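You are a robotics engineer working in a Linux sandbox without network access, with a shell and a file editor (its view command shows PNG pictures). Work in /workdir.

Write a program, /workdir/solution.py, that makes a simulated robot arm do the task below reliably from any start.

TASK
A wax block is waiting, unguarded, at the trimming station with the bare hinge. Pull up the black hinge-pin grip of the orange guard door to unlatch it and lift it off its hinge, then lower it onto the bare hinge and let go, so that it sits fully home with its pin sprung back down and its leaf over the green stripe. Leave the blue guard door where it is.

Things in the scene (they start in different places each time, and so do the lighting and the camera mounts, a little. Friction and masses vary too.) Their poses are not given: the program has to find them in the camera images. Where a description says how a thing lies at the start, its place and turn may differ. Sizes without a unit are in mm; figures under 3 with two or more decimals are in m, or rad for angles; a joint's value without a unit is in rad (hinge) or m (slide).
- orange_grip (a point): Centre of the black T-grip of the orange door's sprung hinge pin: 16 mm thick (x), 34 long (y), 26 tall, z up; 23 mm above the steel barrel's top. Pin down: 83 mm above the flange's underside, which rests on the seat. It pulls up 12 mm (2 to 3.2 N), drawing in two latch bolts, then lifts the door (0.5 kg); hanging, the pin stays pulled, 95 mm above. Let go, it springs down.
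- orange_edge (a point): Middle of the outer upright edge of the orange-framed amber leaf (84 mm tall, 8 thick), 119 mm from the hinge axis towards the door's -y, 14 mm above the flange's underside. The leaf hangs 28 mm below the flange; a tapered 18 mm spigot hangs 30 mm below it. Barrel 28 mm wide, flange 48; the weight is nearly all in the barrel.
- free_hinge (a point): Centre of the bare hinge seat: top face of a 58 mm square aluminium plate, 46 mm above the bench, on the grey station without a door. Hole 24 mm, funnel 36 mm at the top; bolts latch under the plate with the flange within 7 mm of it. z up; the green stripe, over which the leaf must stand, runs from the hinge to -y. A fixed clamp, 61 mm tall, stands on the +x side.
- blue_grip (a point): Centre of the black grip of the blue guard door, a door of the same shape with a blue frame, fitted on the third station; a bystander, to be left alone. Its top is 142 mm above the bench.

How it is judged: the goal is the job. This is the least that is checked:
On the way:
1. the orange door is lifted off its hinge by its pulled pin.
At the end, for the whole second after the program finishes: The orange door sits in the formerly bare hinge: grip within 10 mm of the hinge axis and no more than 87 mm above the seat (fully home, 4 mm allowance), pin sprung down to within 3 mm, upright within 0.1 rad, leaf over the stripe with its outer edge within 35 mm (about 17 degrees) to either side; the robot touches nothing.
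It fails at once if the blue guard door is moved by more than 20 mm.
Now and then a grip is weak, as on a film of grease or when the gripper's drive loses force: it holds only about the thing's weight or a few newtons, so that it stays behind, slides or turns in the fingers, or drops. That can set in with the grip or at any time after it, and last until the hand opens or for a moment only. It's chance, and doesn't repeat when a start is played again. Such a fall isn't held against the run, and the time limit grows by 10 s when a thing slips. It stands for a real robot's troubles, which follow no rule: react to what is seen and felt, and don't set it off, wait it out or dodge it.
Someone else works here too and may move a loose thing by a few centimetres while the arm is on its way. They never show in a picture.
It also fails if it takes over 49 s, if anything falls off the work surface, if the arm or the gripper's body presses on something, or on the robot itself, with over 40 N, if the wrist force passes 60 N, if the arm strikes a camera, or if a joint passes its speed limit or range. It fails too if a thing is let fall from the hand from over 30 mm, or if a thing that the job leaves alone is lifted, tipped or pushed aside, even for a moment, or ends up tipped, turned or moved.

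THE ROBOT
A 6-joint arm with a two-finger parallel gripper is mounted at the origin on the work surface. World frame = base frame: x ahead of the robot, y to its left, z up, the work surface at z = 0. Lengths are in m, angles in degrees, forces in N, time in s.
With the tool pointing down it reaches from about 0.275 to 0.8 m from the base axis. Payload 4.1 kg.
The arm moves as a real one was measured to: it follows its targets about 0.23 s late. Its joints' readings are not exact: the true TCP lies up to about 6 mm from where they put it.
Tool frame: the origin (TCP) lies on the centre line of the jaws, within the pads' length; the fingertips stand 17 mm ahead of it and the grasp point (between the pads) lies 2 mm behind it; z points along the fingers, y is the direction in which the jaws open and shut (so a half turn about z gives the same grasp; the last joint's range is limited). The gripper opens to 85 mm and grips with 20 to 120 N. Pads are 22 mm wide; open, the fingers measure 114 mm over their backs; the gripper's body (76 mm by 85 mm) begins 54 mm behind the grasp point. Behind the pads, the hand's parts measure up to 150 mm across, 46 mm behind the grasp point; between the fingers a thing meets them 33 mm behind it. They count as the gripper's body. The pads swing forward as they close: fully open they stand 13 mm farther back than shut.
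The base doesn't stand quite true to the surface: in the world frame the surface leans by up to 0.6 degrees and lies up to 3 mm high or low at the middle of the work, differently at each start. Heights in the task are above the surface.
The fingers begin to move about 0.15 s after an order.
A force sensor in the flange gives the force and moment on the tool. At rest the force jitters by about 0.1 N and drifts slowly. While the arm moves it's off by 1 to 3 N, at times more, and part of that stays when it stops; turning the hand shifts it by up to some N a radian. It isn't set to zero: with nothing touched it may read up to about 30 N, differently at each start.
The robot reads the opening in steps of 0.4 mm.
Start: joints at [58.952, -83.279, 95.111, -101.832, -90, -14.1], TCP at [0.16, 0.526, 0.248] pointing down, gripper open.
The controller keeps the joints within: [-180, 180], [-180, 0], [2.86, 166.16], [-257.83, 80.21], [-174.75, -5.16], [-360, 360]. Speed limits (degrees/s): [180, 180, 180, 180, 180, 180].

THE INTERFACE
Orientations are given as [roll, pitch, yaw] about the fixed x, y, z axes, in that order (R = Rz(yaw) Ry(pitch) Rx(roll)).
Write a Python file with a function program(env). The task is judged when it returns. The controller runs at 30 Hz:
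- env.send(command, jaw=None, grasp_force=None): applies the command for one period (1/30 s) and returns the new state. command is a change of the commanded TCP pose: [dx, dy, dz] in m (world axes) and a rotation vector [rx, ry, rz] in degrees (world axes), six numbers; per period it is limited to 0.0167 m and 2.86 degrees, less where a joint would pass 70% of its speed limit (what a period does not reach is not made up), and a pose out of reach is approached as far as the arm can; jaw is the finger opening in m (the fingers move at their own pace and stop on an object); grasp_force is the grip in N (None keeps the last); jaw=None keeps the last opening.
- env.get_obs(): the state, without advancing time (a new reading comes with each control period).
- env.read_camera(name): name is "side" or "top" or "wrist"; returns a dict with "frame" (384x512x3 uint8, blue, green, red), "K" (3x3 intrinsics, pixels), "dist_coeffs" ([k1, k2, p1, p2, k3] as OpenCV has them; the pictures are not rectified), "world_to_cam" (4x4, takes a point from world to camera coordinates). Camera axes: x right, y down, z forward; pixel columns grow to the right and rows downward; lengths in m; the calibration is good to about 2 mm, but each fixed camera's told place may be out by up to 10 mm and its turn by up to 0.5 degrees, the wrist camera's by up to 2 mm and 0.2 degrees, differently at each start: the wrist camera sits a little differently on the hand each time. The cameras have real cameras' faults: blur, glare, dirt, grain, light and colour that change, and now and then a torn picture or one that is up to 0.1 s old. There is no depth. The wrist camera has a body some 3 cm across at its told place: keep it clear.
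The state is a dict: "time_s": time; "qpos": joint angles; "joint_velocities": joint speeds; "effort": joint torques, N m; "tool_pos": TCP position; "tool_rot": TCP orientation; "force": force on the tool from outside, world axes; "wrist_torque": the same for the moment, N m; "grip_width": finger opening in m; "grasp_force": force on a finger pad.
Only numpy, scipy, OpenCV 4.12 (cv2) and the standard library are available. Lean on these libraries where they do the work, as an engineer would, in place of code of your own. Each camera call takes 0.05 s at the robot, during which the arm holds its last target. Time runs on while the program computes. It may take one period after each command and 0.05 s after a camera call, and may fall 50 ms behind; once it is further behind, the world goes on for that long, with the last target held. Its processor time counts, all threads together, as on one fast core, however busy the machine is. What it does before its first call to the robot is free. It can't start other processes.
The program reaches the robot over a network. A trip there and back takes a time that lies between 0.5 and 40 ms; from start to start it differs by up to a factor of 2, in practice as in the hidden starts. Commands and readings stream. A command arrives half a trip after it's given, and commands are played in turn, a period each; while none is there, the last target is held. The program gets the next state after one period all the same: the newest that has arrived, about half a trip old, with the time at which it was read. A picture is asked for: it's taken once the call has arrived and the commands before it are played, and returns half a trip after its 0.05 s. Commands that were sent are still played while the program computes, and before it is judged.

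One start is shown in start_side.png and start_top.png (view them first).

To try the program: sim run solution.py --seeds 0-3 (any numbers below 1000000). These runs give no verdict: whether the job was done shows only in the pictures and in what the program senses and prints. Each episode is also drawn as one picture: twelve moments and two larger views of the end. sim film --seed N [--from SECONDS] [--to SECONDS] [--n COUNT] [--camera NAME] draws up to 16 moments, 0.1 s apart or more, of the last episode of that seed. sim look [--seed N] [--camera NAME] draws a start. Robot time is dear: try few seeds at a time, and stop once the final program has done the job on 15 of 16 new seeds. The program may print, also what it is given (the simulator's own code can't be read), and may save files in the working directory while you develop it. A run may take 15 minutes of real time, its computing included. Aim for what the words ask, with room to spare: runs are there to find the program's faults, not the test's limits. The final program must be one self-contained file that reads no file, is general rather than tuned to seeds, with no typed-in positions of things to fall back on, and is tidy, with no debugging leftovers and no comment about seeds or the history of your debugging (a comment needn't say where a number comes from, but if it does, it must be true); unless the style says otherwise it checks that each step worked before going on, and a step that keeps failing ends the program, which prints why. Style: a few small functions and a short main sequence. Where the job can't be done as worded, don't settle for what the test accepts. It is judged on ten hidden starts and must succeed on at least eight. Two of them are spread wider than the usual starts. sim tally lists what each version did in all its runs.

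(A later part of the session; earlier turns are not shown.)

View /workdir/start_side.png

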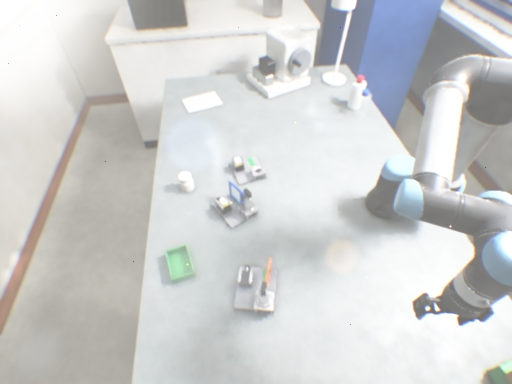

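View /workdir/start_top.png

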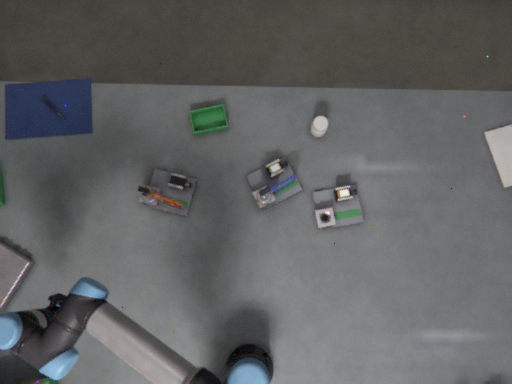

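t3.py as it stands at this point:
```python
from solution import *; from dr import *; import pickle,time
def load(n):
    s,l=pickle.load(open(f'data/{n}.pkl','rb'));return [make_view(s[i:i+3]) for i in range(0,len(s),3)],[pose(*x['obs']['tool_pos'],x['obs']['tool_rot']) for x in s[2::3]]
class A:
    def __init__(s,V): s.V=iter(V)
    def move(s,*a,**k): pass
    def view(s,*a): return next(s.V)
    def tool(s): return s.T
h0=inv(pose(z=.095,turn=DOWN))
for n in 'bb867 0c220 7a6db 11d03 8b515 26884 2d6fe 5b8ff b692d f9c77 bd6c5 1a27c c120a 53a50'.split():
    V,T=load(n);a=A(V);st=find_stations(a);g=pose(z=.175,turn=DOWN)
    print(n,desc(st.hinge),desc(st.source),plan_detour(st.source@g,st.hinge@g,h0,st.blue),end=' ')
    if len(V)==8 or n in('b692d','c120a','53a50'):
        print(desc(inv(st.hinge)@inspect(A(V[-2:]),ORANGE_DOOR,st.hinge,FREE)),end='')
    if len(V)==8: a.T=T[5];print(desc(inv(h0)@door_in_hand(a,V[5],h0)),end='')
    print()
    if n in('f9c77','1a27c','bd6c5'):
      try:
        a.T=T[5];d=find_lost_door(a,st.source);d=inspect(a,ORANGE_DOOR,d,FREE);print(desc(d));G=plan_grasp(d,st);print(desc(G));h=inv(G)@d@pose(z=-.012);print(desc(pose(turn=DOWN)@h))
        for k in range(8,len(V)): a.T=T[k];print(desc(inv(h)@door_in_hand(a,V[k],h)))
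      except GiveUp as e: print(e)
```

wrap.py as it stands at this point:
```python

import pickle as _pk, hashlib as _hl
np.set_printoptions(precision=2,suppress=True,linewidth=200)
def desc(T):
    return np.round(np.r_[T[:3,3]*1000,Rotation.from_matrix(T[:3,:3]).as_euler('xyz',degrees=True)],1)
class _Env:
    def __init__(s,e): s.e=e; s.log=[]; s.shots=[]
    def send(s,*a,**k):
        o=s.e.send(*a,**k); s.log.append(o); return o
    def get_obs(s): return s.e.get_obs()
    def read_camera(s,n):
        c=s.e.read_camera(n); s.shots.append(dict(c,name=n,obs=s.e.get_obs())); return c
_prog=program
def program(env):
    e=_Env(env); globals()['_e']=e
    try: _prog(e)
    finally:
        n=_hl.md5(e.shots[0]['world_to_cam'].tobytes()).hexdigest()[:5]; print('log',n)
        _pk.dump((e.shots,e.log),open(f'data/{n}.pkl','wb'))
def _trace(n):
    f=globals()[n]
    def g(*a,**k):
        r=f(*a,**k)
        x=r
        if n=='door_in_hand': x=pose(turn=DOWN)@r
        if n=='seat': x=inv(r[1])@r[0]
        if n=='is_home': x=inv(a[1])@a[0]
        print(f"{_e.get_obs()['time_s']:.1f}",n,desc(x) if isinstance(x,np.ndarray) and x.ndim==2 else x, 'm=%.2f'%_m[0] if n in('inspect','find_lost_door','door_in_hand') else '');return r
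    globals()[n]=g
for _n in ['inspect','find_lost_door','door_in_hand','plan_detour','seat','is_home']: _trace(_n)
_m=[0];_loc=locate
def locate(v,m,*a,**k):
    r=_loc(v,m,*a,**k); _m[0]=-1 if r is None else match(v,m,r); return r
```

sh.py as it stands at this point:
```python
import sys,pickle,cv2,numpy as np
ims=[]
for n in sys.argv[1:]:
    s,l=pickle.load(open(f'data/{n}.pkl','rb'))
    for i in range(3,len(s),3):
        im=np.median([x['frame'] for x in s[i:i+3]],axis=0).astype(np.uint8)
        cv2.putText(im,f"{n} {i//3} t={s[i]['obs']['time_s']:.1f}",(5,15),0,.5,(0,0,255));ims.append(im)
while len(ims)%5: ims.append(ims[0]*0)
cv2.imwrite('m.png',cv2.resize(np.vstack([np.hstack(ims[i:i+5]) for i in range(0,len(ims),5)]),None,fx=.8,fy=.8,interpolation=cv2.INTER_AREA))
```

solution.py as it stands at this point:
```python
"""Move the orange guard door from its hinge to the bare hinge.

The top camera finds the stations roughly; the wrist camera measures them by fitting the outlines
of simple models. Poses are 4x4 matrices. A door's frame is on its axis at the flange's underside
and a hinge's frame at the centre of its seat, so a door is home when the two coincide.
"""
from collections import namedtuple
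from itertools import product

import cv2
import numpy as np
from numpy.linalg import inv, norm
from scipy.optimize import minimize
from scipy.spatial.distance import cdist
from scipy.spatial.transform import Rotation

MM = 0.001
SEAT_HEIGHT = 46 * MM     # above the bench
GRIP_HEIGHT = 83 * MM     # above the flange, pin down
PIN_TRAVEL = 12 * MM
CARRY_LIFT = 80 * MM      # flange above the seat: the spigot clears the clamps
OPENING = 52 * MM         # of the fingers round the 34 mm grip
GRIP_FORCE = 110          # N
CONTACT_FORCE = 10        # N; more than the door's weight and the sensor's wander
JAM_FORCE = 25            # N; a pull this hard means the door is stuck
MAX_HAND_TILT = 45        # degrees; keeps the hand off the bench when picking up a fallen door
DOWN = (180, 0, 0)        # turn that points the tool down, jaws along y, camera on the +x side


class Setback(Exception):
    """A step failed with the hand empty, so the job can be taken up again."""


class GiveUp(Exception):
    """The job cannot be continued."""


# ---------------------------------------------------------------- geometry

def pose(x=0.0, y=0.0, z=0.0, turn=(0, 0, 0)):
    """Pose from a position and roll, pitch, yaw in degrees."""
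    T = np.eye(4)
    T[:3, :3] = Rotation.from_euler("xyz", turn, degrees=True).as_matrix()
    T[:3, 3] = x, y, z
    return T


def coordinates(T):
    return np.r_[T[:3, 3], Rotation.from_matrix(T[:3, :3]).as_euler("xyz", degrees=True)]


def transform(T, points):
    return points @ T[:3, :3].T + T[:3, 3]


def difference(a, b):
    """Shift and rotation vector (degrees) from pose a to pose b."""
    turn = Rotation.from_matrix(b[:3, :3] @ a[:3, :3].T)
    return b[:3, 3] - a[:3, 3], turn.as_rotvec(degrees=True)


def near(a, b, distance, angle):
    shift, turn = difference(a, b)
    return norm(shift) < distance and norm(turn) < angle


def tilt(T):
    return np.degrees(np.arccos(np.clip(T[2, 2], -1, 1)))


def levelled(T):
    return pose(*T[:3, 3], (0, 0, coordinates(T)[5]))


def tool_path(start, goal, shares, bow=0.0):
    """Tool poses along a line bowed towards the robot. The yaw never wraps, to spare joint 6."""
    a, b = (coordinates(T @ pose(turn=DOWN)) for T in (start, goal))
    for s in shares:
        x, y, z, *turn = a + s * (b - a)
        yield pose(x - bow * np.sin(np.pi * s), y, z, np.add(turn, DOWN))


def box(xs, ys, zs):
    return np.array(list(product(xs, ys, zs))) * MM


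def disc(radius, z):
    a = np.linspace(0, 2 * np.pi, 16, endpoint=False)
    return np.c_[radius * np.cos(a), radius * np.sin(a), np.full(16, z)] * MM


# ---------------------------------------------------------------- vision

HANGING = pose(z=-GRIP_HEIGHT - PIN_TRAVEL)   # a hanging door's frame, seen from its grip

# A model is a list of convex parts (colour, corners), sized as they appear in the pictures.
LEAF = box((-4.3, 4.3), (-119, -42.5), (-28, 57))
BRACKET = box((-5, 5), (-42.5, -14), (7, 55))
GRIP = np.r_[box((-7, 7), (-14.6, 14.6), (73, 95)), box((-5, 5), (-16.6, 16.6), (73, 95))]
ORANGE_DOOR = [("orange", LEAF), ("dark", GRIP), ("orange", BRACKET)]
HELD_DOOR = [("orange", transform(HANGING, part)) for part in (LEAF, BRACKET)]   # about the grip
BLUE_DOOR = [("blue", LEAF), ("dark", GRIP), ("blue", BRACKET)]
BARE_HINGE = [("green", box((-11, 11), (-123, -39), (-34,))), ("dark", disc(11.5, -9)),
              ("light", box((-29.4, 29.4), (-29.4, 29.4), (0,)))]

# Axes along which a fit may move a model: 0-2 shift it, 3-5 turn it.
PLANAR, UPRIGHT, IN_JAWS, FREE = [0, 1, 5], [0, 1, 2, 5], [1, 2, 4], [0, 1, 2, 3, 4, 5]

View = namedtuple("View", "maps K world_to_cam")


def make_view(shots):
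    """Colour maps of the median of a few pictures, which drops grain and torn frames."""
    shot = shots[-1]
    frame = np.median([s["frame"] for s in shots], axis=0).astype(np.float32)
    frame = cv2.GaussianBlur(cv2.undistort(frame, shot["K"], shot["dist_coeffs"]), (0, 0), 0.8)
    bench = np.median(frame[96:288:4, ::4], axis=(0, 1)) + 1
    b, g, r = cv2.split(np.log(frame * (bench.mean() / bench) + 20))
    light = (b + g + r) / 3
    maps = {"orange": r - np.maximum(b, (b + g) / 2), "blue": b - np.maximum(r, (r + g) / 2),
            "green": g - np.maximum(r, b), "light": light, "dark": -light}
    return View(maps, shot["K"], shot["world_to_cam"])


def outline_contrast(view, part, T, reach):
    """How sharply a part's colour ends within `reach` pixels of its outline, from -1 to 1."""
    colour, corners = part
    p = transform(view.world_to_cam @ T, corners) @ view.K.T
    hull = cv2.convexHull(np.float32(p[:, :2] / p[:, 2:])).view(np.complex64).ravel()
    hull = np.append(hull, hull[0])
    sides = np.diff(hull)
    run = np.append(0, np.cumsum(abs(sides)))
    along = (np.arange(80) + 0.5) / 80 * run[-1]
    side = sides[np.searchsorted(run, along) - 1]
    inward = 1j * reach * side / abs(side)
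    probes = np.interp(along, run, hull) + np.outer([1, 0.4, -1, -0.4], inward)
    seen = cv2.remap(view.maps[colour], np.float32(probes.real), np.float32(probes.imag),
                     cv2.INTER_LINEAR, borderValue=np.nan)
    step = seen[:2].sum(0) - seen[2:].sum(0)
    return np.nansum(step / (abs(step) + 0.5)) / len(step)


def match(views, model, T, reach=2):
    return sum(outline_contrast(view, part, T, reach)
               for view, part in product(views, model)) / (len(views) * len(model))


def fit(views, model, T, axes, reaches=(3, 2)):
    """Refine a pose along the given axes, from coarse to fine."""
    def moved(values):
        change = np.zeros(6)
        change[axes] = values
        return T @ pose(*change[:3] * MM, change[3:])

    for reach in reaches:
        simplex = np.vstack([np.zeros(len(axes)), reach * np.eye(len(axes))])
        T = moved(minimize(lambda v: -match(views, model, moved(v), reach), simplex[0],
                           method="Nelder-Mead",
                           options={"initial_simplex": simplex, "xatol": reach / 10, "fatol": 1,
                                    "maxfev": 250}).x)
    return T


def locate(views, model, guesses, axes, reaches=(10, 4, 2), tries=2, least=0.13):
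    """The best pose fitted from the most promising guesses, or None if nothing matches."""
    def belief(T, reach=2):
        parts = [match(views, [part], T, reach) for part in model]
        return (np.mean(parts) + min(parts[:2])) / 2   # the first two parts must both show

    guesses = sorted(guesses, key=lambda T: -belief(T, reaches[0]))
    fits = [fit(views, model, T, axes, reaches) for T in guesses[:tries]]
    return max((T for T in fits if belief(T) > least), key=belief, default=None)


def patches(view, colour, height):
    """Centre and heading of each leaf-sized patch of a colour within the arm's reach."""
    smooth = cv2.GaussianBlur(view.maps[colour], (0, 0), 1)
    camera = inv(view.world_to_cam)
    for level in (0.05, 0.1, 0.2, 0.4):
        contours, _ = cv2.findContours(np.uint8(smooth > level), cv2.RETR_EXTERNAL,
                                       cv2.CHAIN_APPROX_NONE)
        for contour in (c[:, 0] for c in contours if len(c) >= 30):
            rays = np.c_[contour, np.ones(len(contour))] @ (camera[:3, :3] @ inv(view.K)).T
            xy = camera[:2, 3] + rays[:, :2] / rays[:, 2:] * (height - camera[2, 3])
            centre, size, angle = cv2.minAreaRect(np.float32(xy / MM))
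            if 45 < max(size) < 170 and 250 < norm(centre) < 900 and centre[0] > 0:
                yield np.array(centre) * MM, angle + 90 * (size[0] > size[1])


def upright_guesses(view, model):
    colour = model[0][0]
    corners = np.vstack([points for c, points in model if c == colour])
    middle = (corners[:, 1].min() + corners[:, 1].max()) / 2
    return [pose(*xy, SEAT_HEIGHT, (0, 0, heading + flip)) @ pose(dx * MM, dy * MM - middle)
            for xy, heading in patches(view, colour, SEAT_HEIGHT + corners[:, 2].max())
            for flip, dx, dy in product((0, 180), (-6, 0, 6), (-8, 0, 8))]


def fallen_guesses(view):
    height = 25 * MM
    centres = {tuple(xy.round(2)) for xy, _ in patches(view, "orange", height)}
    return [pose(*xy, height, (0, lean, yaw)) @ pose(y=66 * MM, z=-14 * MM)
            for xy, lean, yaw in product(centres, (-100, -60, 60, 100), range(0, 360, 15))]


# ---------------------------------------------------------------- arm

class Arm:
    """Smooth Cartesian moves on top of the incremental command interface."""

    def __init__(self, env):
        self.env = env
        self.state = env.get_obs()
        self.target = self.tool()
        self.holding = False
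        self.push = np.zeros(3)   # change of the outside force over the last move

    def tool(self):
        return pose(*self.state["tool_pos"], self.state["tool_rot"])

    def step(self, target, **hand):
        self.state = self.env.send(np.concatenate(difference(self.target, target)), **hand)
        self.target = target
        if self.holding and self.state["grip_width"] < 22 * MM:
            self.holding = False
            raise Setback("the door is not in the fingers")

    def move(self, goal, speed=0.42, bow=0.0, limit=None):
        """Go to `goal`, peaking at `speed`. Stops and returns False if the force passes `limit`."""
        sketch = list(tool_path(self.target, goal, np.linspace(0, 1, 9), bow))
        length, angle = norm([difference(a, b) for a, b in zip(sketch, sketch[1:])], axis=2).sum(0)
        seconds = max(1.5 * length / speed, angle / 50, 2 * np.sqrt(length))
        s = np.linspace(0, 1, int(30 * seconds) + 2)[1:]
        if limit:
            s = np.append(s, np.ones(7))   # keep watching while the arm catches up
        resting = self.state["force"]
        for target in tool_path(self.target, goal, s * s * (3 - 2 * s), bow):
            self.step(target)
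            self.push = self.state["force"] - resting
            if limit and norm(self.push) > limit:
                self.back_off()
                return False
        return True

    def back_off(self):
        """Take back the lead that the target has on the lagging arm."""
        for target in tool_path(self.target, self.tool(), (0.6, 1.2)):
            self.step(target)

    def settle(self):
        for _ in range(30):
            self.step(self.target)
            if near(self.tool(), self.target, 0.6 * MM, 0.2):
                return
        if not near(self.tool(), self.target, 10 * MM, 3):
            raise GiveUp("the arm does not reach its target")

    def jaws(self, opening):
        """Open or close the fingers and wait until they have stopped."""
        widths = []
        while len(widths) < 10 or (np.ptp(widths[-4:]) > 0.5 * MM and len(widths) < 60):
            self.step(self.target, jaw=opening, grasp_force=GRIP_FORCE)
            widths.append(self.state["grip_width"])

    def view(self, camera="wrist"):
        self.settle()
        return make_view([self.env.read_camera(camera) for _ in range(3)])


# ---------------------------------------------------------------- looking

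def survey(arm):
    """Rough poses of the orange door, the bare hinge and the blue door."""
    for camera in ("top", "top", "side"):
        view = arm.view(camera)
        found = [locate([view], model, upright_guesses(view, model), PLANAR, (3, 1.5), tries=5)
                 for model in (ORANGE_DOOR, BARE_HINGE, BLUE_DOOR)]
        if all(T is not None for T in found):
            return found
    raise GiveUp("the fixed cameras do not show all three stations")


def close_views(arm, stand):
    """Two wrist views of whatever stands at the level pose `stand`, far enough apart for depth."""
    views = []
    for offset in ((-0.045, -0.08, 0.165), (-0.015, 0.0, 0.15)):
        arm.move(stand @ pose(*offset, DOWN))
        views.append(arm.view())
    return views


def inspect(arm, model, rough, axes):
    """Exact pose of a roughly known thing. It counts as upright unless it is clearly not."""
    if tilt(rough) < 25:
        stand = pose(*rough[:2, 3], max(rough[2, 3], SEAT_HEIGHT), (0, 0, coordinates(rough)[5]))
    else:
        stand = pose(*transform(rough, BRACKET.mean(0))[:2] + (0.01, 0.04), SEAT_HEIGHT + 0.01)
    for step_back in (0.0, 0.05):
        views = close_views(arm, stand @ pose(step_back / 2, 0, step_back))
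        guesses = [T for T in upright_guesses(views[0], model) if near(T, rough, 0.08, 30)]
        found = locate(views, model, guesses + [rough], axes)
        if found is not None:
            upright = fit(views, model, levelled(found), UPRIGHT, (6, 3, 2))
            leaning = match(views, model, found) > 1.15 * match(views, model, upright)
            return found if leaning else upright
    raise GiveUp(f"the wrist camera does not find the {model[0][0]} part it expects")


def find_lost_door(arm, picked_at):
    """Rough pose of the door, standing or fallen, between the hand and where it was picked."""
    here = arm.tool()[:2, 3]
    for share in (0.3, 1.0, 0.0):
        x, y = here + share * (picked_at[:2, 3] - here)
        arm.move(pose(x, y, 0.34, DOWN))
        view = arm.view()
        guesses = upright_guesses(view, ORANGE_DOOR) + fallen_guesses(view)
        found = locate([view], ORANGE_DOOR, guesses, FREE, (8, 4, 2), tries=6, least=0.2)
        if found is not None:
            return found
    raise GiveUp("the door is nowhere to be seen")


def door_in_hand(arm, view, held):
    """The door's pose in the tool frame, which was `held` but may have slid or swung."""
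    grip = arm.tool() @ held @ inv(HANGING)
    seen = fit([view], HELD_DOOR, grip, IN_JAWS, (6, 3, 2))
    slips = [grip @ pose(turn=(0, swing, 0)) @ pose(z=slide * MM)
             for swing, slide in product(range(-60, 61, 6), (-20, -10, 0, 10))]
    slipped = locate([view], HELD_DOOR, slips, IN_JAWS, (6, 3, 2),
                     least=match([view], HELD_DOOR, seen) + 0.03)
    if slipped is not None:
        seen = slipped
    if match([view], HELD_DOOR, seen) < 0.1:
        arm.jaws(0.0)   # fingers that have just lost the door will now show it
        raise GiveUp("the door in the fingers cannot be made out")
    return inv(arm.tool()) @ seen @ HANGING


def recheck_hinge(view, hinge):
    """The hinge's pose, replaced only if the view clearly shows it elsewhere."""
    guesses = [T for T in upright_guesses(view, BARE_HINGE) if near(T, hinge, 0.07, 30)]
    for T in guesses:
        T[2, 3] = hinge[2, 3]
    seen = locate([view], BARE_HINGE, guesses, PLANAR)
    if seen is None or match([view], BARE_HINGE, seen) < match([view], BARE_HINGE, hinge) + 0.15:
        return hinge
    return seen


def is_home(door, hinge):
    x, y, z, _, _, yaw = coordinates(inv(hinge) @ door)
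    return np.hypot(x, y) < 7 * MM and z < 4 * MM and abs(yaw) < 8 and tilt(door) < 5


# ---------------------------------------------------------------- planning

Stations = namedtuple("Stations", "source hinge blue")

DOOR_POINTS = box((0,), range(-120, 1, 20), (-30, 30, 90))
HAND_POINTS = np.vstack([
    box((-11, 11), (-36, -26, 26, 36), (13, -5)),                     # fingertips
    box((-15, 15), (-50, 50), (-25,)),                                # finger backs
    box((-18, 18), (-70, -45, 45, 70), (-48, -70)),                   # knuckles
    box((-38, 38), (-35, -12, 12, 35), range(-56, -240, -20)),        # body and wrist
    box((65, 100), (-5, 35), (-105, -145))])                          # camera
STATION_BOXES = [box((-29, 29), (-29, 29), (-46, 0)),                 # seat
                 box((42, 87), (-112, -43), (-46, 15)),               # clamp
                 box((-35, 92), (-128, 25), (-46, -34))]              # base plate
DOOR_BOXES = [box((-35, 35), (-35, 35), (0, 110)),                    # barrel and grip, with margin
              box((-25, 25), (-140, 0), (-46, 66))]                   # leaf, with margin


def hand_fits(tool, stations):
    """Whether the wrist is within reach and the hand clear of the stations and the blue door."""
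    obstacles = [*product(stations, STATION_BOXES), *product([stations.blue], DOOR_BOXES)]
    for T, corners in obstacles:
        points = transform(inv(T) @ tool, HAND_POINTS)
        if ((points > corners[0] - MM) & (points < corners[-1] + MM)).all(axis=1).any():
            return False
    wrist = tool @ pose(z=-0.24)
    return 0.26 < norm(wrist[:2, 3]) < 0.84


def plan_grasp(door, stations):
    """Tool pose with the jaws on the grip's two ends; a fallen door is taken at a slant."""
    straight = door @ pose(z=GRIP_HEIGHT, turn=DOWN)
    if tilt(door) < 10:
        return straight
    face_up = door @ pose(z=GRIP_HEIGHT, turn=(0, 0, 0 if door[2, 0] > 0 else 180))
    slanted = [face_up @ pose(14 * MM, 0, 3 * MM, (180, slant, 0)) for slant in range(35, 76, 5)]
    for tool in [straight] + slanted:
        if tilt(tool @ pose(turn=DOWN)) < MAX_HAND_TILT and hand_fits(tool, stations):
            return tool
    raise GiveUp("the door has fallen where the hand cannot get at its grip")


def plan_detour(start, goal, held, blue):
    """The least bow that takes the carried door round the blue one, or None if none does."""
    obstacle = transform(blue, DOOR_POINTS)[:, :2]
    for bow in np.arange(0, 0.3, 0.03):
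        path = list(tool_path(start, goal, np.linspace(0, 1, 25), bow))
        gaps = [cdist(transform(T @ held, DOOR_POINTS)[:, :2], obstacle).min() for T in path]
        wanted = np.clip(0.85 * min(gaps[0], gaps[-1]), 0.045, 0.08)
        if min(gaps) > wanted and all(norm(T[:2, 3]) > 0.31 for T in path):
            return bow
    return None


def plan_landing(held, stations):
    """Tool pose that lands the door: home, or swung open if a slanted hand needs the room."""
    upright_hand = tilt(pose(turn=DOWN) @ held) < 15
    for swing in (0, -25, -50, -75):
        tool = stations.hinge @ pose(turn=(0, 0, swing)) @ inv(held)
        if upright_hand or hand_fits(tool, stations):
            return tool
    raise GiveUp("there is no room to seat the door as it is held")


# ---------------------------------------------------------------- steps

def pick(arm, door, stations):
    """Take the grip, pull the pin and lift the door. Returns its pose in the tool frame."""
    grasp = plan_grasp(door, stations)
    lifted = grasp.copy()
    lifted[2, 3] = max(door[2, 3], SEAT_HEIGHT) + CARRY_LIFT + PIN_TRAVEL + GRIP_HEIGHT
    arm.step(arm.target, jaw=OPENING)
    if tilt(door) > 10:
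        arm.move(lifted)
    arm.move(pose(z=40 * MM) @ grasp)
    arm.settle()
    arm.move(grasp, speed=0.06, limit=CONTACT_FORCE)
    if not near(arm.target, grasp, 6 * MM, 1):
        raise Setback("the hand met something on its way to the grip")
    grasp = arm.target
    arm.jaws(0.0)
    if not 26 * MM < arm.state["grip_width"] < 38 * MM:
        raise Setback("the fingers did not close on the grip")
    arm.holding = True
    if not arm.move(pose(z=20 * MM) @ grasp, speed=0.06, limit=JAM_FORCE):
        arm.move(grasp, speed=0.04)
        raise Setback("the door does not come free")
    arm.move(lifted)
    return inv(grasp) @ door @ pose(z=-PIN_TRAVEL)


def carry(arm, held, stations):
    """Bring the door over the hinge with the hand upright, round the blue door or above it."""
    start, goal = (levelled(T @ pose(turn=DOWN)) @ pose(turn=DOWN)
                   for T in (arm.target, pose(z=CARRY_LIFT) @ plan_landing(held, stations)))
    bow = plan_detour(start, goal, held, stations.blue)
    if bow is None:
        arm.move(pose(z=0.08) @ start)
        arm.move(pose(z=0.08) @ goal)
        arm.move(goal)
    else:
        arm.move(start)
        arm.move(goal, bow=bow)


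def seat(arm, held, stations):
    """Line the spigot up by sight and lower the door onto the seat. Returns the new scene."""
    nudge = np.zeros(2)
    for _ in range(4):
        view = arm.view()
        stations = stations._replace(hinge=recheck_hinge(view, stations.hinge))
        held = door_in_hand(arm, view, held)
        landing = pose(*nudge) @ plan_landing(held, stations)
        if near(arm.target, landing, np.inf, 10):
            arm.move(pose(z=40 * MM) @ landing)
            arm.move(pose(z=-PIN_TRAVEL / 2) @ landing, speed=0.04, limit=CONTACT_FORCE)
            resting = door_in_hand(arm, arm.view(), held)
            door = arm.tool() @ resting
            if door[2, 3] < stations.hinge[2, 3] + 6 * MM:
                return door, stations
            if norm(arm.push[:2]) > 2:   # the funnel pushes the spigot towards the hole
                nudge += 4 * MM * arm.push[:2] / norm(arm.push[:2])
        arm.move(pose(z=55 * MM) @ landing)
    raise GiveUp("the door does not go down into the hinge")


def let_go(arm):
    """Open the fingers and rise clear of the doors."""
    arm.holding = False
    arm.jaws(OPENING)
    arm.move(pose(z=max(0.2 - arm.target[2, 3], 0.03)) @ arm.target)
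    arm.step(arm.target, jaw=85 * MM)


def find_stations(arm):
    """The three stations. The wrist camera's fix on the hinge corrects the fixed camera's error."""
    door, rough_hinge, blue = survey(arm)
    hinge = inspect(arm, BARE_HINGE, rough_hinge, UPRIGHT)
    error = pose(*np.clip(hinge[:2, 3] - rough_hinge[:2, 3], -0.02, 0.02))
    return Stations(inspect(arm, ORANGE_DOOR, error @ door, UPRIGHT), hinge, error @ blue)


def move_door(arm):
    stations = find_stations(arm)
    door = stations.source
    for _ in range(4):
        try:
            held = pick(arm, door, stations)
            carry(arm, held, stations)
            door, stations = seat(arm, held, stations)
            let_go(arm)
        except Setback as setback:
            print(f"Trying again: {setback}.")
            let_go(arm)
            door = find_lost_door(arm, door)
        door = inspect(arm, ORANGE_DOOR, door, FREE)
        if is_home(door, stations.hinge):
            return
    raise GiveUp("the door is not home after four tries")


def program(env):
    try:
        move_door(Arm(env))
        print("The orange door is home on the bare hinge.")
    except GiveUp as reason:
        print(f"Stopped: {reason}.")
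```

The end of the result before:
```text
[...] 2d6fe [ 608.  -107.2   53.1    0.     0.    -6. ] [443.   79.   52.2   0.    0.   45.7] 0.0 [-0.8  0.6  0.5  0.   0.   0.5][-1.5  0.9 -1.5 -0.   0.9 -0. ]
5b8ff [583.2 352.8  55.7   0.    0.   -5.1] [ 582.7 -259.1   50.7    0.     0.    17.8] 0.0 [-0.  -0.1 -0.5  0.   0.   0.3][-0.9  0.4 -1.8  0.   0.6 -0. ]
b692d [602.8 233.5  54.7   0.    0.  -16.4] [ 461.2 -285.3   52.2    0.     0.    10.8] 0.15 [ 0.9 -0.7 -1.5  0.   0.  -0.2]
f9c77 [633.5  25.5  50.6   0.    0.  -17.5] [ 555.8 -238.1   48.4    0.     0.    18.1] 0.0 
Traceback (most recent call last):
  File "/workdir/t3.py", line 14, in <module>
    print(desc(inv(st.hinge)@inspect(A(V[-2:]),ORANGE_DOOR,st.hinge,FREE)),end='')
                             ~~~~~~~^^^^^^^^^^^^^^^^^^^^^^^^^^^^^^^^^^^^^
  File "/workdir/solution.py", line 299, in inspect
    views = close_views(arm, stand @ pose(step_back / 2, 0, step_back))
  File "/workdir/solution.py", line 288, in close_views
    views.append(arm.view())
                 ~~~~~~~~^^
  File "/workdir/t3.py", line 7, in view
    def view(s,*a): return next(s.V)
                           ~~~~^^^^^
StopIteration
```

```bash
cd /workdir; sed -i "s/len(V)==8/(len(V)==8 and n!='f9c77')/g; s/'bb867.*b692d f9c77/'f9c77/" t3.py; sed -i 's/except GiveUp as e: print(e)/except (GiveUp,StopIteration) as e: print(repr(e))/' t3.py; python3 t3.py; (cat solution.py wrap.py drop.py; echo "DROP=(2.2,2.9)") | sed "s/x=inv(r\[1\])@r\[0\]/x=inv(r[1].hinge)@r[0]/" > dev.py; sed -i "s/x=inv(r\[1\])@r\[0\]/x=inv(r[1].hinge)@r[0]/" wrap.py; sim run dev.py --seeds 20-23
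```

```text
f9c77 [633.5  25.5  50.6   0.    0.  -17.5] [ 555.8 -238.1   48.4    0.     0.    18.1] 0.0 
[535.3 -71.5  22.9  23.5  80.5  51.5]
[ 609.1  -33.8   49.7  176.1  -11.2 -151. ]
[  87.3   -0.   -46.7    0.    70.  -180. ]
bd6c5 [592.7 204.7  51.    0.    0.    1.1] [ 564.8 -216.9   52.4    0.     0.    38.4] None 
GiveUp('the wrist camera does not find the orange part it expects')
1a27c [ 527.2 -188.6   51.8    0.     0.   -16.8] [618.9 270.8  50.5   0.    0.  -34.9] 0.09 
GiveUp('the wrist camera does not find the orange part it expects')
c120a [545.9 303.5  51.4   0.    0.  -16.2] [657.2  76.6  49.9   0.    0.  -11.5] 0.0 [-1.1 -0.1  0.1  0.   0.   0.7]
53a50 [536.1 -49.   47.7   0.    0.   18. ] [ 450.3 -247.1   49.9    0.     0.   -15. ] 0.0 [-0.1  1.4  0.1  0.   0.   0.1]
seed 20: ran (47.36 s, 2.25 s of it while the program computed)
  peaks (forces smoothed over 0.04 s; joint_speed as a share of its limit): {'wrist_N': 22.55, 'joint_speed': 0.68}
  printed:
    4.8 inspect [592.6 204.7  50.6   0.    0.    1.1] m=0.71
    8.8 inspect [ 564.9 -217.2   52.8    0.     0.    38.5] m=0.56
    12.6 plan_detour None 
    DROP at 13.5167 [ 0.57 -0.2   0.31]
    Trying again: the door is not in the fingers.
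    17.4 find_lost_door [ 617.1 -103.5   34.5  172.    68.9 -156.8] m=0.47
    20.6 inspect [ 616.6 -102.6   45.4  165.7   68.2 -160.9] m=0.49
    20.6 is_home [  18.  -307.7   -5.3  165.7   68.2 -162.1] 
    28.3 plan_detour None 
    31.5 door_in_hand [ 72.2   0.  -59.8  -0.   59.5 180. ] m=-1.00
    33.9 door_in_hand [ 76.4  -0.3 -76.6  -0.   52.1 180. ] m=0.27
    36.6 door_in_hand [ 65.9   1.6 -69.4  -0.   50.8 180. ] m=0.27
    38.3 door_in_hand [ 76.3  -1.6 -76.6  -0.   52.1 180. ] m=-1.00
    41.1 door_in_hand [ 70.    0.5 -56.3  -0.   59.4 180. ] m=-1.00
    42.8 door_in_hand [ 76.4  -0.4 -76.6  -0.   52.1 180. ] m=-1.00
    45.6 door_in_hand [  40.     5.8 -102.5   -0.    24.6  180. ] m=0.25
    Stopped: the door does not go down into the hinge.
    log bd6c5
seed 21: ran (22.36 s, 1.86 s of it while the program computed)
  peaks (forces smoothed over 0.04 s; joint_speed as a share of its limit): {'wrist_N': 5.88, 'joint_speed': 0.39}
  printed:
    5.6 inspect [ 527.2 -188.6   51.6    0.     0.   -16.8] m=0.50
    9.2 inspect [619.  270.8  50.5   0.    0.  -34.9] m=0.57
    13.0 plan_detour 0.09 
    DROP at 13.9083 [0.53 0.15 0.23]
    Trying again: the door is not in the fingers.
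    18.1 find_lost_door [500.8  18.   35.5  88.7  81.3  44.9] m=0.43
    21.1 inspect [499.1  18.7  29.6 115.1  81.5  71.3] m=0.40
    21.1 is_home [-86.9 190.3 -22.  115.1  81.5  88.1] 
    Stopped: the door has fallen where the hand cannot get at its grip.
    log 1a27c
seed 22: stopped at 49.00 s: out of time (49.0 s, 4.0 s of it while the program computed)
  peaks (forces smoothed over 0.04 s; joint_speed as a share of its limit): {'wrist_N': 46.83, 'joint_speed': 0.51}
  printed:
    6.0 inspect [ 400.6 -313.7   48.3    0.     0.     5.9] m=0.59
    10.3 inspect [610.4 317.6  47.2   0.    0.   11. ] m=0.60
    14.2 plan_detour None 
    DROP at 15.5583 [0.58 0.21 0.3 ]
    Trying again: the door is not in the fingers.
    22.2 find_lost_door [554.6 295.8  28.4 160.4  75.2  26.2] m=0.57
    25.4 inspect [554.5 296.1  25.8 164.5  75.8  30.5] m=0.50
    25.4 is_home [216.2 590.6 -22.5 164.5  75.8  24.5] 
    Trying again: the door does not come free.
    34.0 find_lost_door [553.2 294.4  26.3 165.   73.8  29.9] m=0.56
    36.9 inspect [555.  293.4  25.7 172.6  73.4  37.2] m=0.48
    36.9 is_home [216.4 587.8 -22.5 172.6  73.4  31.2] 
    Trying again: the door does not come free.
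    45.4 find_lost_door [554.8 292.2  28.8 161.9  73.3  25.2] m=0.56
    48.4 inspect [556.  291.4  28.  166.8  73.5  29.9] m=0.50
    48.4 is_home [217.3 585.7 -20.3 166.8  73.5  24. ] 
    log b8039
seed 23: ran (21.22 s, 1.78 s of it while the program computed)
  peaks (forces smoothed over 0.04 s; joint_speed as a share of its limit): {'wrist_N': 7.17, 'joint_speed': 0.24}
  printed:
    4.5 inspect [639.5 286.1  53.8   0.    0.  -15.3] m=0.61
    8.1 inspect [515.5 -31.9  52.8   0.    0.  -18.6] m=0.48
    11.9 plan_detour 0.0 
    DROP at 12.9667 [0.61 0.21 0.23]
    Trying again: the door is not in the fingers.
    17.0 find_lost_door [565.  219.1  27.3  58.4  74.1  58.9] m=0.38
    19.9 inspect [562.5 219.   24.   56.4  75.2  58. ] m=0.32
    19.9 is_home [-56.5 -85.  -29.8  56.4  75.2  73.4] 
    Stopped: the door has fallen where the hand cannot get at its grip.
    log 7fd8d
seed 20 drawn, picture: /workdir/pics/film_21_20.png
seed 21 drawn, picture: /workdir/pics/film_21_21.png
seed 22 drawn, picture: /workdir/pics/film_21_22.png
seed 23 drawn, picture: /workdir/pics/film_21_23.png
4 run
```

```bash
cd /workdir; sed -i 's/range(3,len(s),3)/range(15,min(len(s),45),3)/' sh.py; python3 sh.py bd6c5 1a27c b8039 7fd8d; python3 - <<'E'
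import pickle,numpy as np
np.set_printoptions(precision=1,suppress=True,linewidth=200)
for n,rs in [('b8039',[(28,31.5,3)]),('bd6c5',[(35.4,36.4,2)])]:
    s,l=pickle.load(open(f'data/{n}.pkl','rb'));print(n)
    for a,b,k in rs:
        for o in [o for o in l if a<o['time_s']<b][::k]: print('%.2f'%o['time_s'],o['tool_pos']*1000,o['tool_rot'],o['force'],'%.1f %.0f'%(o['grip_width']*1000,o['grasp_force']))
E
```

View /workdir/m.png

```text
b8039
28.01 [494.1 233.8  59.8] [174.8 -43.6  49.1] [ -1.9  -4.5 -12.5] 52.1 0
28.11 [494.  233.8  59.3] [174.8 -43.6  49.2] [ -1.7  -4.4 -12.1] 52.1 0
28.21 [494.  233.8  59.1] [174.8 -43.6  49.2] [ -1.6  -4.4 -11.8] 52.1 0
28.31 [494.  233.8  58.5] [174.8 -43.6  49.2] [ -1.6  -4.7 -12. ] 52.1 0
28.41 [494.  233.8  56.8] [174.8 -43.6  49.2] [ -2.2  -4.7 -11.9] 52.1 0
28.51 [494.  233.8  53.9] [174.8 -43.6  49.2] [ -2.1  -4.2 -11.3] 52.1 0
28.61 [494.1 233.8  49.9] [174.8 -43.6  49.2] [ -2.1  -4.1 -12.1] 52.1 0
28.71 [494.1 233.8  45. ] [174.8 -43.6  49.2] [ -1.8  -4.4 -12.1] 52.1 0
28.81 [494.1 233.8  39.7] [174.8 -43.6  49.2] [ -1.6  -4.9 -12.5] 52.1 0
28.91 [494.1 233.8  34.3] [174.8 -43.6  49.2] [ -1.2  -4.1 -12.1] 52.1 0
29.01 [494.1 233.8  29.3] [174.8 -43.6  49.2] [ -1.3  -4.1 -11.6] 52.1 0
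29.11 [494.  233.8  25. ] [174.8 -43.6  49.2] [ -2.2  -4.2 -12.2] 52.1 0
29.21 [494.  233.8  22. ] [174.8 -43.6  49.1] [ -2.   -4.6 -12.1] 52.1 0
29.31 [494.  233.8  20.4] [174.8 -43.6  49.1] [ -1.7  -4.6 -12.6] 52.1 0
29.41 [494.  233.8  19.6] [174.8 -43.6  49.2] [ -1.8  -4.9 -12. ] 52.1 0
29.51 [494.  233.8  19.2] [174.8 -43.6  49.2] [ -1.9  -4.9 -12.4] 51.4 0
29.61 [493.8 234.4  19.4] [174.8 -43.7  49.2] [-12.    0.1  -1.2] 37.5 6
29.71 [493.6 234.7  19.8] [174.8 -43.8  49.3] [-17.1  -4.1   5.1] 31.6 110
29.81 [493.6 234.7  19.8] [174.8 -43.8  49.3] [-17.4  -4.1   5.3] 31.6 110
29.91 [493.6 234.7  19.8] [174.8 -43.8  49.3] [-16.1  -3.3   3.3] 31.6 109
30.01 [493.7 234.5  20.3] [174.8 -43.7  49.2] [ -2.8  -1.8 -12.9] 31.6 109
30.11 [493.7 233.8  22.1] [174.8 -43.6  49.1] [ -1.9  -4.5 -17.9] 31.6 109
30.21 [493.8 233.8  22.8] [174.8 -43.6  49.1] [ -1.6  -4.2 -17. ] 31.6 109
30.31 [493.7 233.8  21. ] [174.8 -43.6  49.1] [ -2.2  -4.5 -15.5] 31.6 109
30.41 [493.9 233.8  20. ] [174.8 -43.6  49.1] [ -1.8  -4.1 -12. ] 41.1 0
30.51 [494.  233.8  19.5] [174.8 -43.6  49.2] [ -1.6  -4.1 -12.3] 51.7 0
30.61 [494.  233.8  19.2] [174.8 -43.6  49.2] [ -1.6  -4.2 -12.4] 52.1 0
30.71 [494.  233.8  19.1] [174.8 -43.6  49.2] [ -1.6  -4.  -12.2] 52.1 0
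30.81 [493.9 233.8  20.8] [174.8 -43.6  49.1] [ -2.2  -4.1 -13.3] 52.1 0
30.91 [494.  233.8  28.3] [174.8 -43.6  49.1] [ -2.2  -4.2 -13.7] 52.1 0
31.01 [494.5 233.7  43.4] [174.9 -43.6  49.1] [ -2.7  -4.9 -13.7] 52.1 0
31.11 [495.2 233.7  65.3] [174.8 -43.6  49.1] [ -1.1  -5.7 -12.6] 52.1 0
31.21 [495.9 233.7  91.8] [174.8 -43.6  49.1] [ -2.1  -4.6 -13.4] 52.1 0
31.31 [496.5 233.7 120.1] [174.8 -43.6  49.2] [ -0.5  -4.  -12. ] 52.1 0
31.41 [496.5 233.7 147.3] [174.7 -43.6  49.2] [ -0.8  -4.8 -11.7] 52.1 0
bd6c5
35.42 [580.1 204.1 169.5] [ 179.9   52.2 -179. ] [ -0.4 -14.8  18.8] 31.2 112
35.48 [580.1 204.2 169.8] [ 179.9   52.1 -179. ] [  0.8 -14.1   9.9] 31.2 111
35.55 [579.8 204.2 170.3] [ 179.9   51.9 -178.9] [  1.2 -13.9   1.3] 31.2 111
35.62 [579.6 204.2 170.7] [ 180.    51.7 -178.9] [  2.4 -13.3  -4.8] 31.2 110
35.68 [579.4 204.2 171. ] [ 180.    51.5 -178.9] [  2.4 -13.7  -7.7] 31.2 110
35.75 [579.3 204.2 171.2] [ 180.    51.5 -178.9] [  2.2 -13.9  -8.5] 31.2 110
35.82 [579.3 204.2 171.4] [ 180.    51.4 -178.9] [  1.9 -14.   -8.1] 31.2 110
35.88 [579.3 204.2 171.6] [ 180.    51.4 -178.9] [  1.9 -14.2  -7.9] 31.2 110
35.95 [579.3 204.2 171.7] [ 180.    51.4 -178.9] [  2.1 -14.   -8.2] 31.2 110
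36.02 [579.3 204.2 171.8] [ 180.    51.4 -178.9] [  1.8 -14.   -8.3] 31.2 110
36.08 [579.3 204.1 171.8] [ 180.    51.4 -178.9] [  1.8 -14.1  -8.4] 31.2 110
36.15 [579.3 204.1 171.8] [ 180.    51.4 -178.9] [  2.  -14.   -8.3] 31.2 110
36.22 [579.3 204.2 171.8] [ 180.    51.4 -178.9] [  2.  -14.1  -8.3] 31.2 110
36.28 [579.3 204.2 171.8] [ 180.    51.4 -178.9] [  2.  -14.1  -8.3] 31.2 110
36.35 [579.3 204.2 171.8] [ 180.    51.4 -178.9] [  2.  -14.1  -8.2] 31.2 110
```

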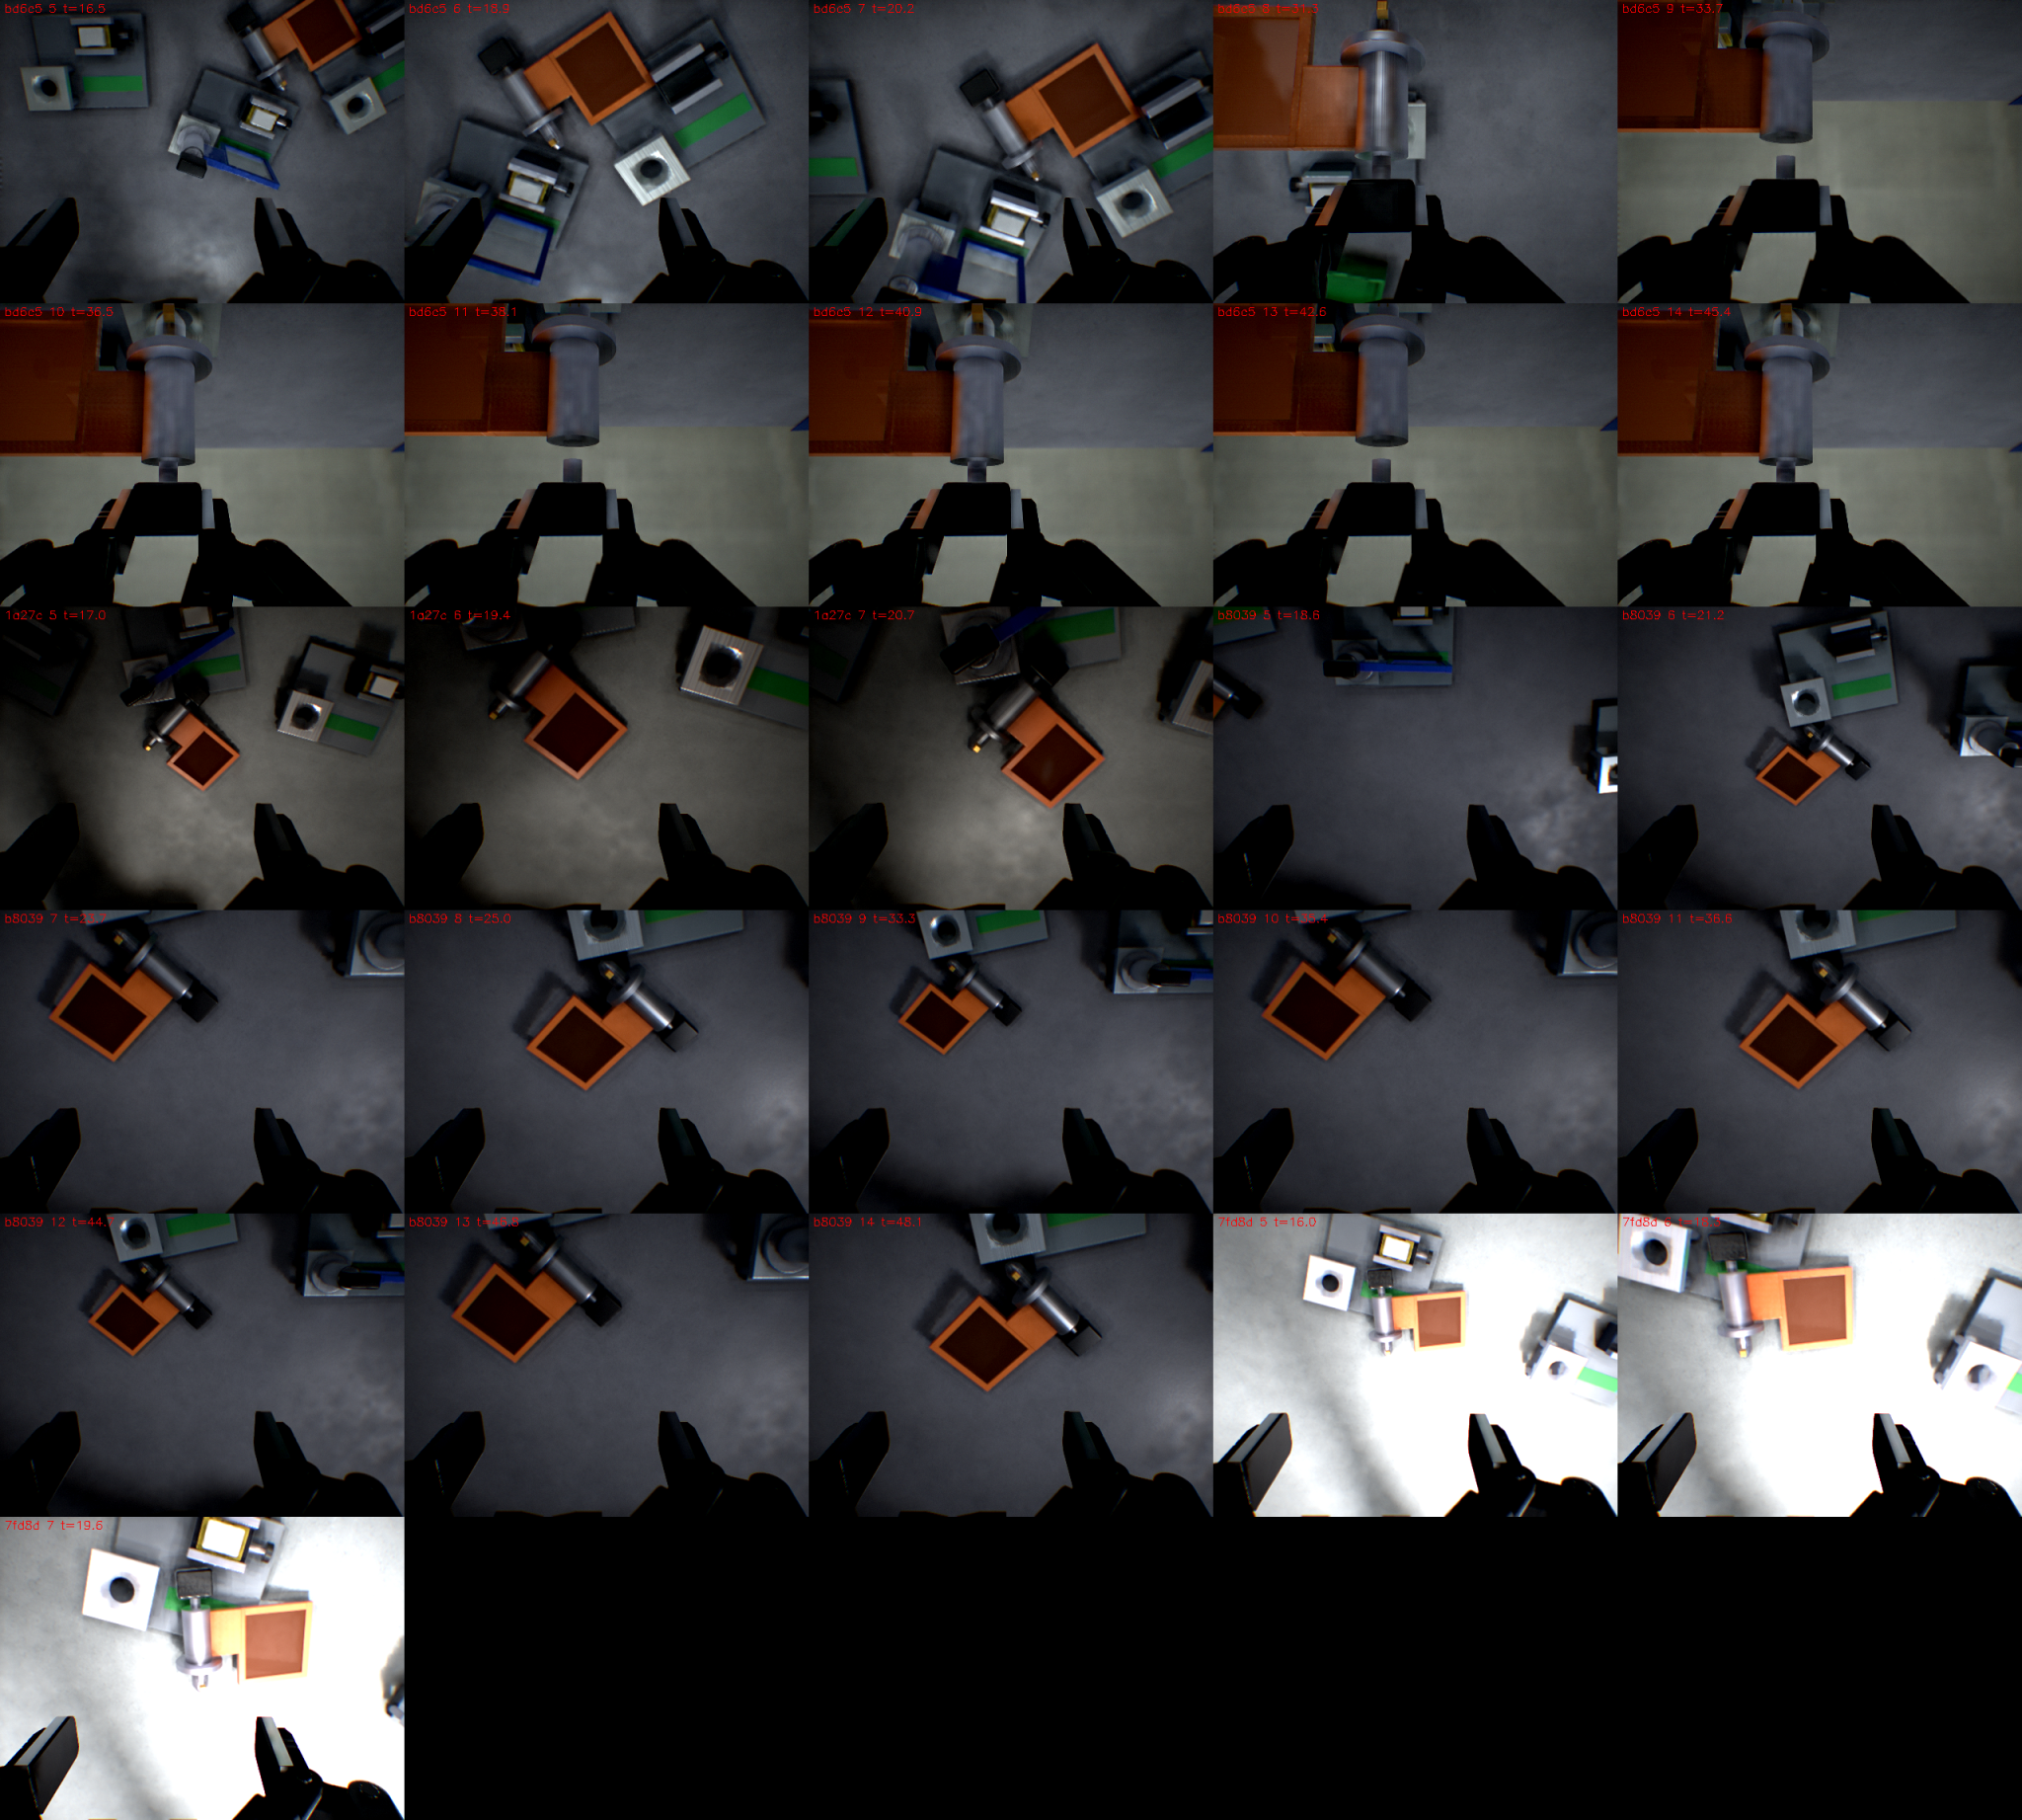

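```bash
cd /workdir; python3 - <<'E'
s=open('solution.py').read()
def r(a,b):
    global s
    assert s.count(a)==1,a; s=s.replace(a,b)
r('''limit=None):
        """Go to `goal`, peaking at `speed`. Stops and returns False if the force passes `limit`."""''','''limit=None, resting=None):
        """Go to `goal`, peaking at `speed`.

        Stops and returns False if the force strays by `limit` from `resting` (default: as it is).
        """''')
r('''        resting = self.state["force"]
''','''        resting = self.state["force"] if resting is None else resting
''')
r('''    grasp = arm.target
''','''    grasp, empty_hand = arm.target, arm.state["force"] - arm.push
''')
r('''    if not arm.move(pose(z=20 * MM) @ grasp, speed=0.06, limit=JAM_FORCE):''','''    arm.move(pose(z=PIN_TRAVEL * 0.75) @ grasp, speed=0.05)
    if not arm.move(pose(z=22 * MM) @ grasp, speed=0.05, limit=JAM_FORCE, resting=empty_hand):''')
r('''    arm.move(grasp, speed=0.06, limit=CONTACT_FORCE)
''','''    empty_hand = arm.state["force"]
    arm.move(grasp, speed=0.06, limit=CONTACT_FORCE)
''')
r('''    grasp, empty_hand = arm.target, arm.state["force"] - arm.push
''','''    grasp = arm.target
''')
r('pose(14 * MM, 0, 3 * MM','pose(16 * MM, 0, 3 * MM')
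r('''    seen = fit([view], HELD_DOOR, grip, IN_JAWS, (6, 3, 2))
''','''    if tilt(arm.tool() @ pose(turn=DOWN)) > 30:   # too little of the leaf shows to judge a swing
        return inv(arm.tool()) @ fit([view], HELD_DOOR, grip, SLIDING, (20, 10, 4, 2)) @ HANGING
    seen = fit([view], HELD_DOOR, grip, IN_JAWS, (6, 3, 2))
''')
r('PLANAR, UPRIGHT, IN_JAWS, FREE = [0, 1, 5], [0, 1, 2, 5], [1, 2, 4], [0, 1, 2, 3, 4, 5]','PLANAR, UPRIGHT, FREE = [0, 1, 5], [0, 1, 2, 5], [0, 1, 2, 3, 4, 5]\nSLIDING, IN_JAWS = [1, 2], [1, 2, 4]')
r('''    here = arm.tool()[:2, 3]
    for share in (0.3, 1.0, 0.0):''','''    here = arm.tool()[:2, 3]
    for share in (0.5, 1.0, 0.0):''')
open('solution.py','w').write(s)
E
cat > t4.py <<'E'
exec(open('t3.py').read().split('for n in')[0])
for n in ['7fd8d','1a27c','bd6c5']:
    V,T=load(n);a=A(V);st=find_stations(a);a.T=T[5];d=find_lost_door(a,st.source);d=inspect(a,ORANGE_DOOR,d,FREE);print(n,desc(d),desc(d@pose(z=.083)),desc(st.blue))
    f=d@pose(z=.083,turn=(0,0,0 if d[2,0]>0 else 180))
    for sl in (45,60,70,75,80):
        t=f@pose(.016,0,.003,(180,sl,0));print(sl,desc(t),norm((t@pose(z=-.24))[:2,3]).round(2),end=' ')
        for k,(Tt,c) in enumerate([*product(st,STATION_BOXES),*product([st.blue],DOOR_BOXES)]):
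            p=transform(inv(Tt)@t,HAND_POINTS);m=((p>c[0]-MM)&(p<c[-1]+MM)).all(1)
            if m.any():print(k,HAND_POINTS[m][0]*1000,end='')
        print()
    if n=='bd6c5':
        G=plan_grasp(d,st);h=inv(G)@d@pose(z=-.012);print(desc(pose(turn=DOWN)@h))
        for k in range(8,13): a.T=T[k];h=door_in_hand(a,V[k],h);print(desc(pose(turn=DOWN)@h),desc(inv(st.hinge)@T[k]@h@pose(z=-.03)))
E
python3 t4.py
```

```text
7fd8d [562.5 219.   24.   56.4  75.2  58. ] [644.6 220.   35.8  56.4  75.2  58. ] [ 563.4 -264.5   46.     0.     0.   -18.2]
45 [ 645.4  216.6   51.7  164.8  -35.7 -168.5] 0.81 3 [-11.  36.  13.]4 [-11. -36.  -5.]
60 [ 645.4  216.6   51.7  166.8  -21.1 -172.7] 0.76 3 [-11.  36.  13.]4 [-11. -36.  -5.]
70 [ 645.4  216.6   51.7  167.4  -11.4 -175. ] 0.72 3 [-11.  36.  13.]4 [-11. -36.  13.]
75 [ 645.4  216.6   51.7  167.6   -6.5 -176.1] 0.7 3 [-11.  36.  13.]4 [-11. -36.  13.]
80 [ 645.4  216.6   51.7  167.7   -1.6 -177.2] 0.68 3 [-11.  36.  13.]4 [-11. -36.  13.]
1a27c [499.1  18.7  29.6 115.1  81.5  71.3] [559.1 -38.5  24.4 115.1  81.5  71.3] [579.5  22.2  46.    0.    0.    7.9]
45 [560.5 -42.8  40.  168.4 -48.1 144.5] 0.7 6 [11. 36. 13.]10 [-11.  26.  13.]
60 [560.5 -42.8  40.  170.8 -33.3 141. ] 0.66 6 [11. 36. 13.]9 [11. 36. -5.]10 [-11.  26.  13.]
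70 [560.5 -42.8  40.  171.6 -23.4 139.2] 0.62 6 [11. 36. 13.]9 [11. 36. -5.]10 [-11.  26.  13.]
75 [560.5 -42.8  40.  171.9 -18.5 138.5] 0.61 6 [11. 36. 13.]9 [11. 36. -5.]10 [-11.  26.  13.]
80 [560.5 -42.8  40.  172.1 -13.5 137.8] 0.59 6 [11. 36. 13.]9 [11. 36. -5.]10 [-11.  26.  13.]
bd6c5 [ 616.6 -102.6   45.4  165.7   68.2 -160.9] [ 680.5  -58.9   15.4  165.7   68.2 -160.9] [519.6   3.5  46.    0.    0.  -22. ]
45 [ 688.5  -55.4   29.2  167.1  -65.7 -135.9] 0.88 
60 [ 688.5  -55.4   29.2  171.6  -50.9 -141.2] 0.85 
70 [ 688.5  -55.4   29.2  173.   -41.  -143.1] 0.83 
75 [ 688.5  -55.4   29.2  173.5  -36.1 -143.8] 0.82 
80 [ 688.5  -55.4   29.2  173.9  -31.1 -144.5] 0.8 
[ 86.6  -0.  -48.6   0.   70.  180. ]
[ 72.1   0.2 -59.8   0.   60.6 180. ] [-112.5   -0.2  103.3   -0.    60.7   -0. ]
[ 78.8   0.3 -63.6   0.   60.6 180. ] [-1.8 -0.3 16.6 -0.   1.6 -0. ]
[ 71.3   0.9 -59.3   0.   60.6 180. ] [-16.3  -1.2  -1.1   0.    9.2  -0. ]
[ 81.8   0.2 -65.2   0.   60.6 180. ] [-17.9  -0.6  27.5  -0.    9.    0. ]
[ 69.5   0.7 -58.3   0.   60.6 180. ] [-15.9  -2.2   0.9   0.    9.2  -0. ]
```

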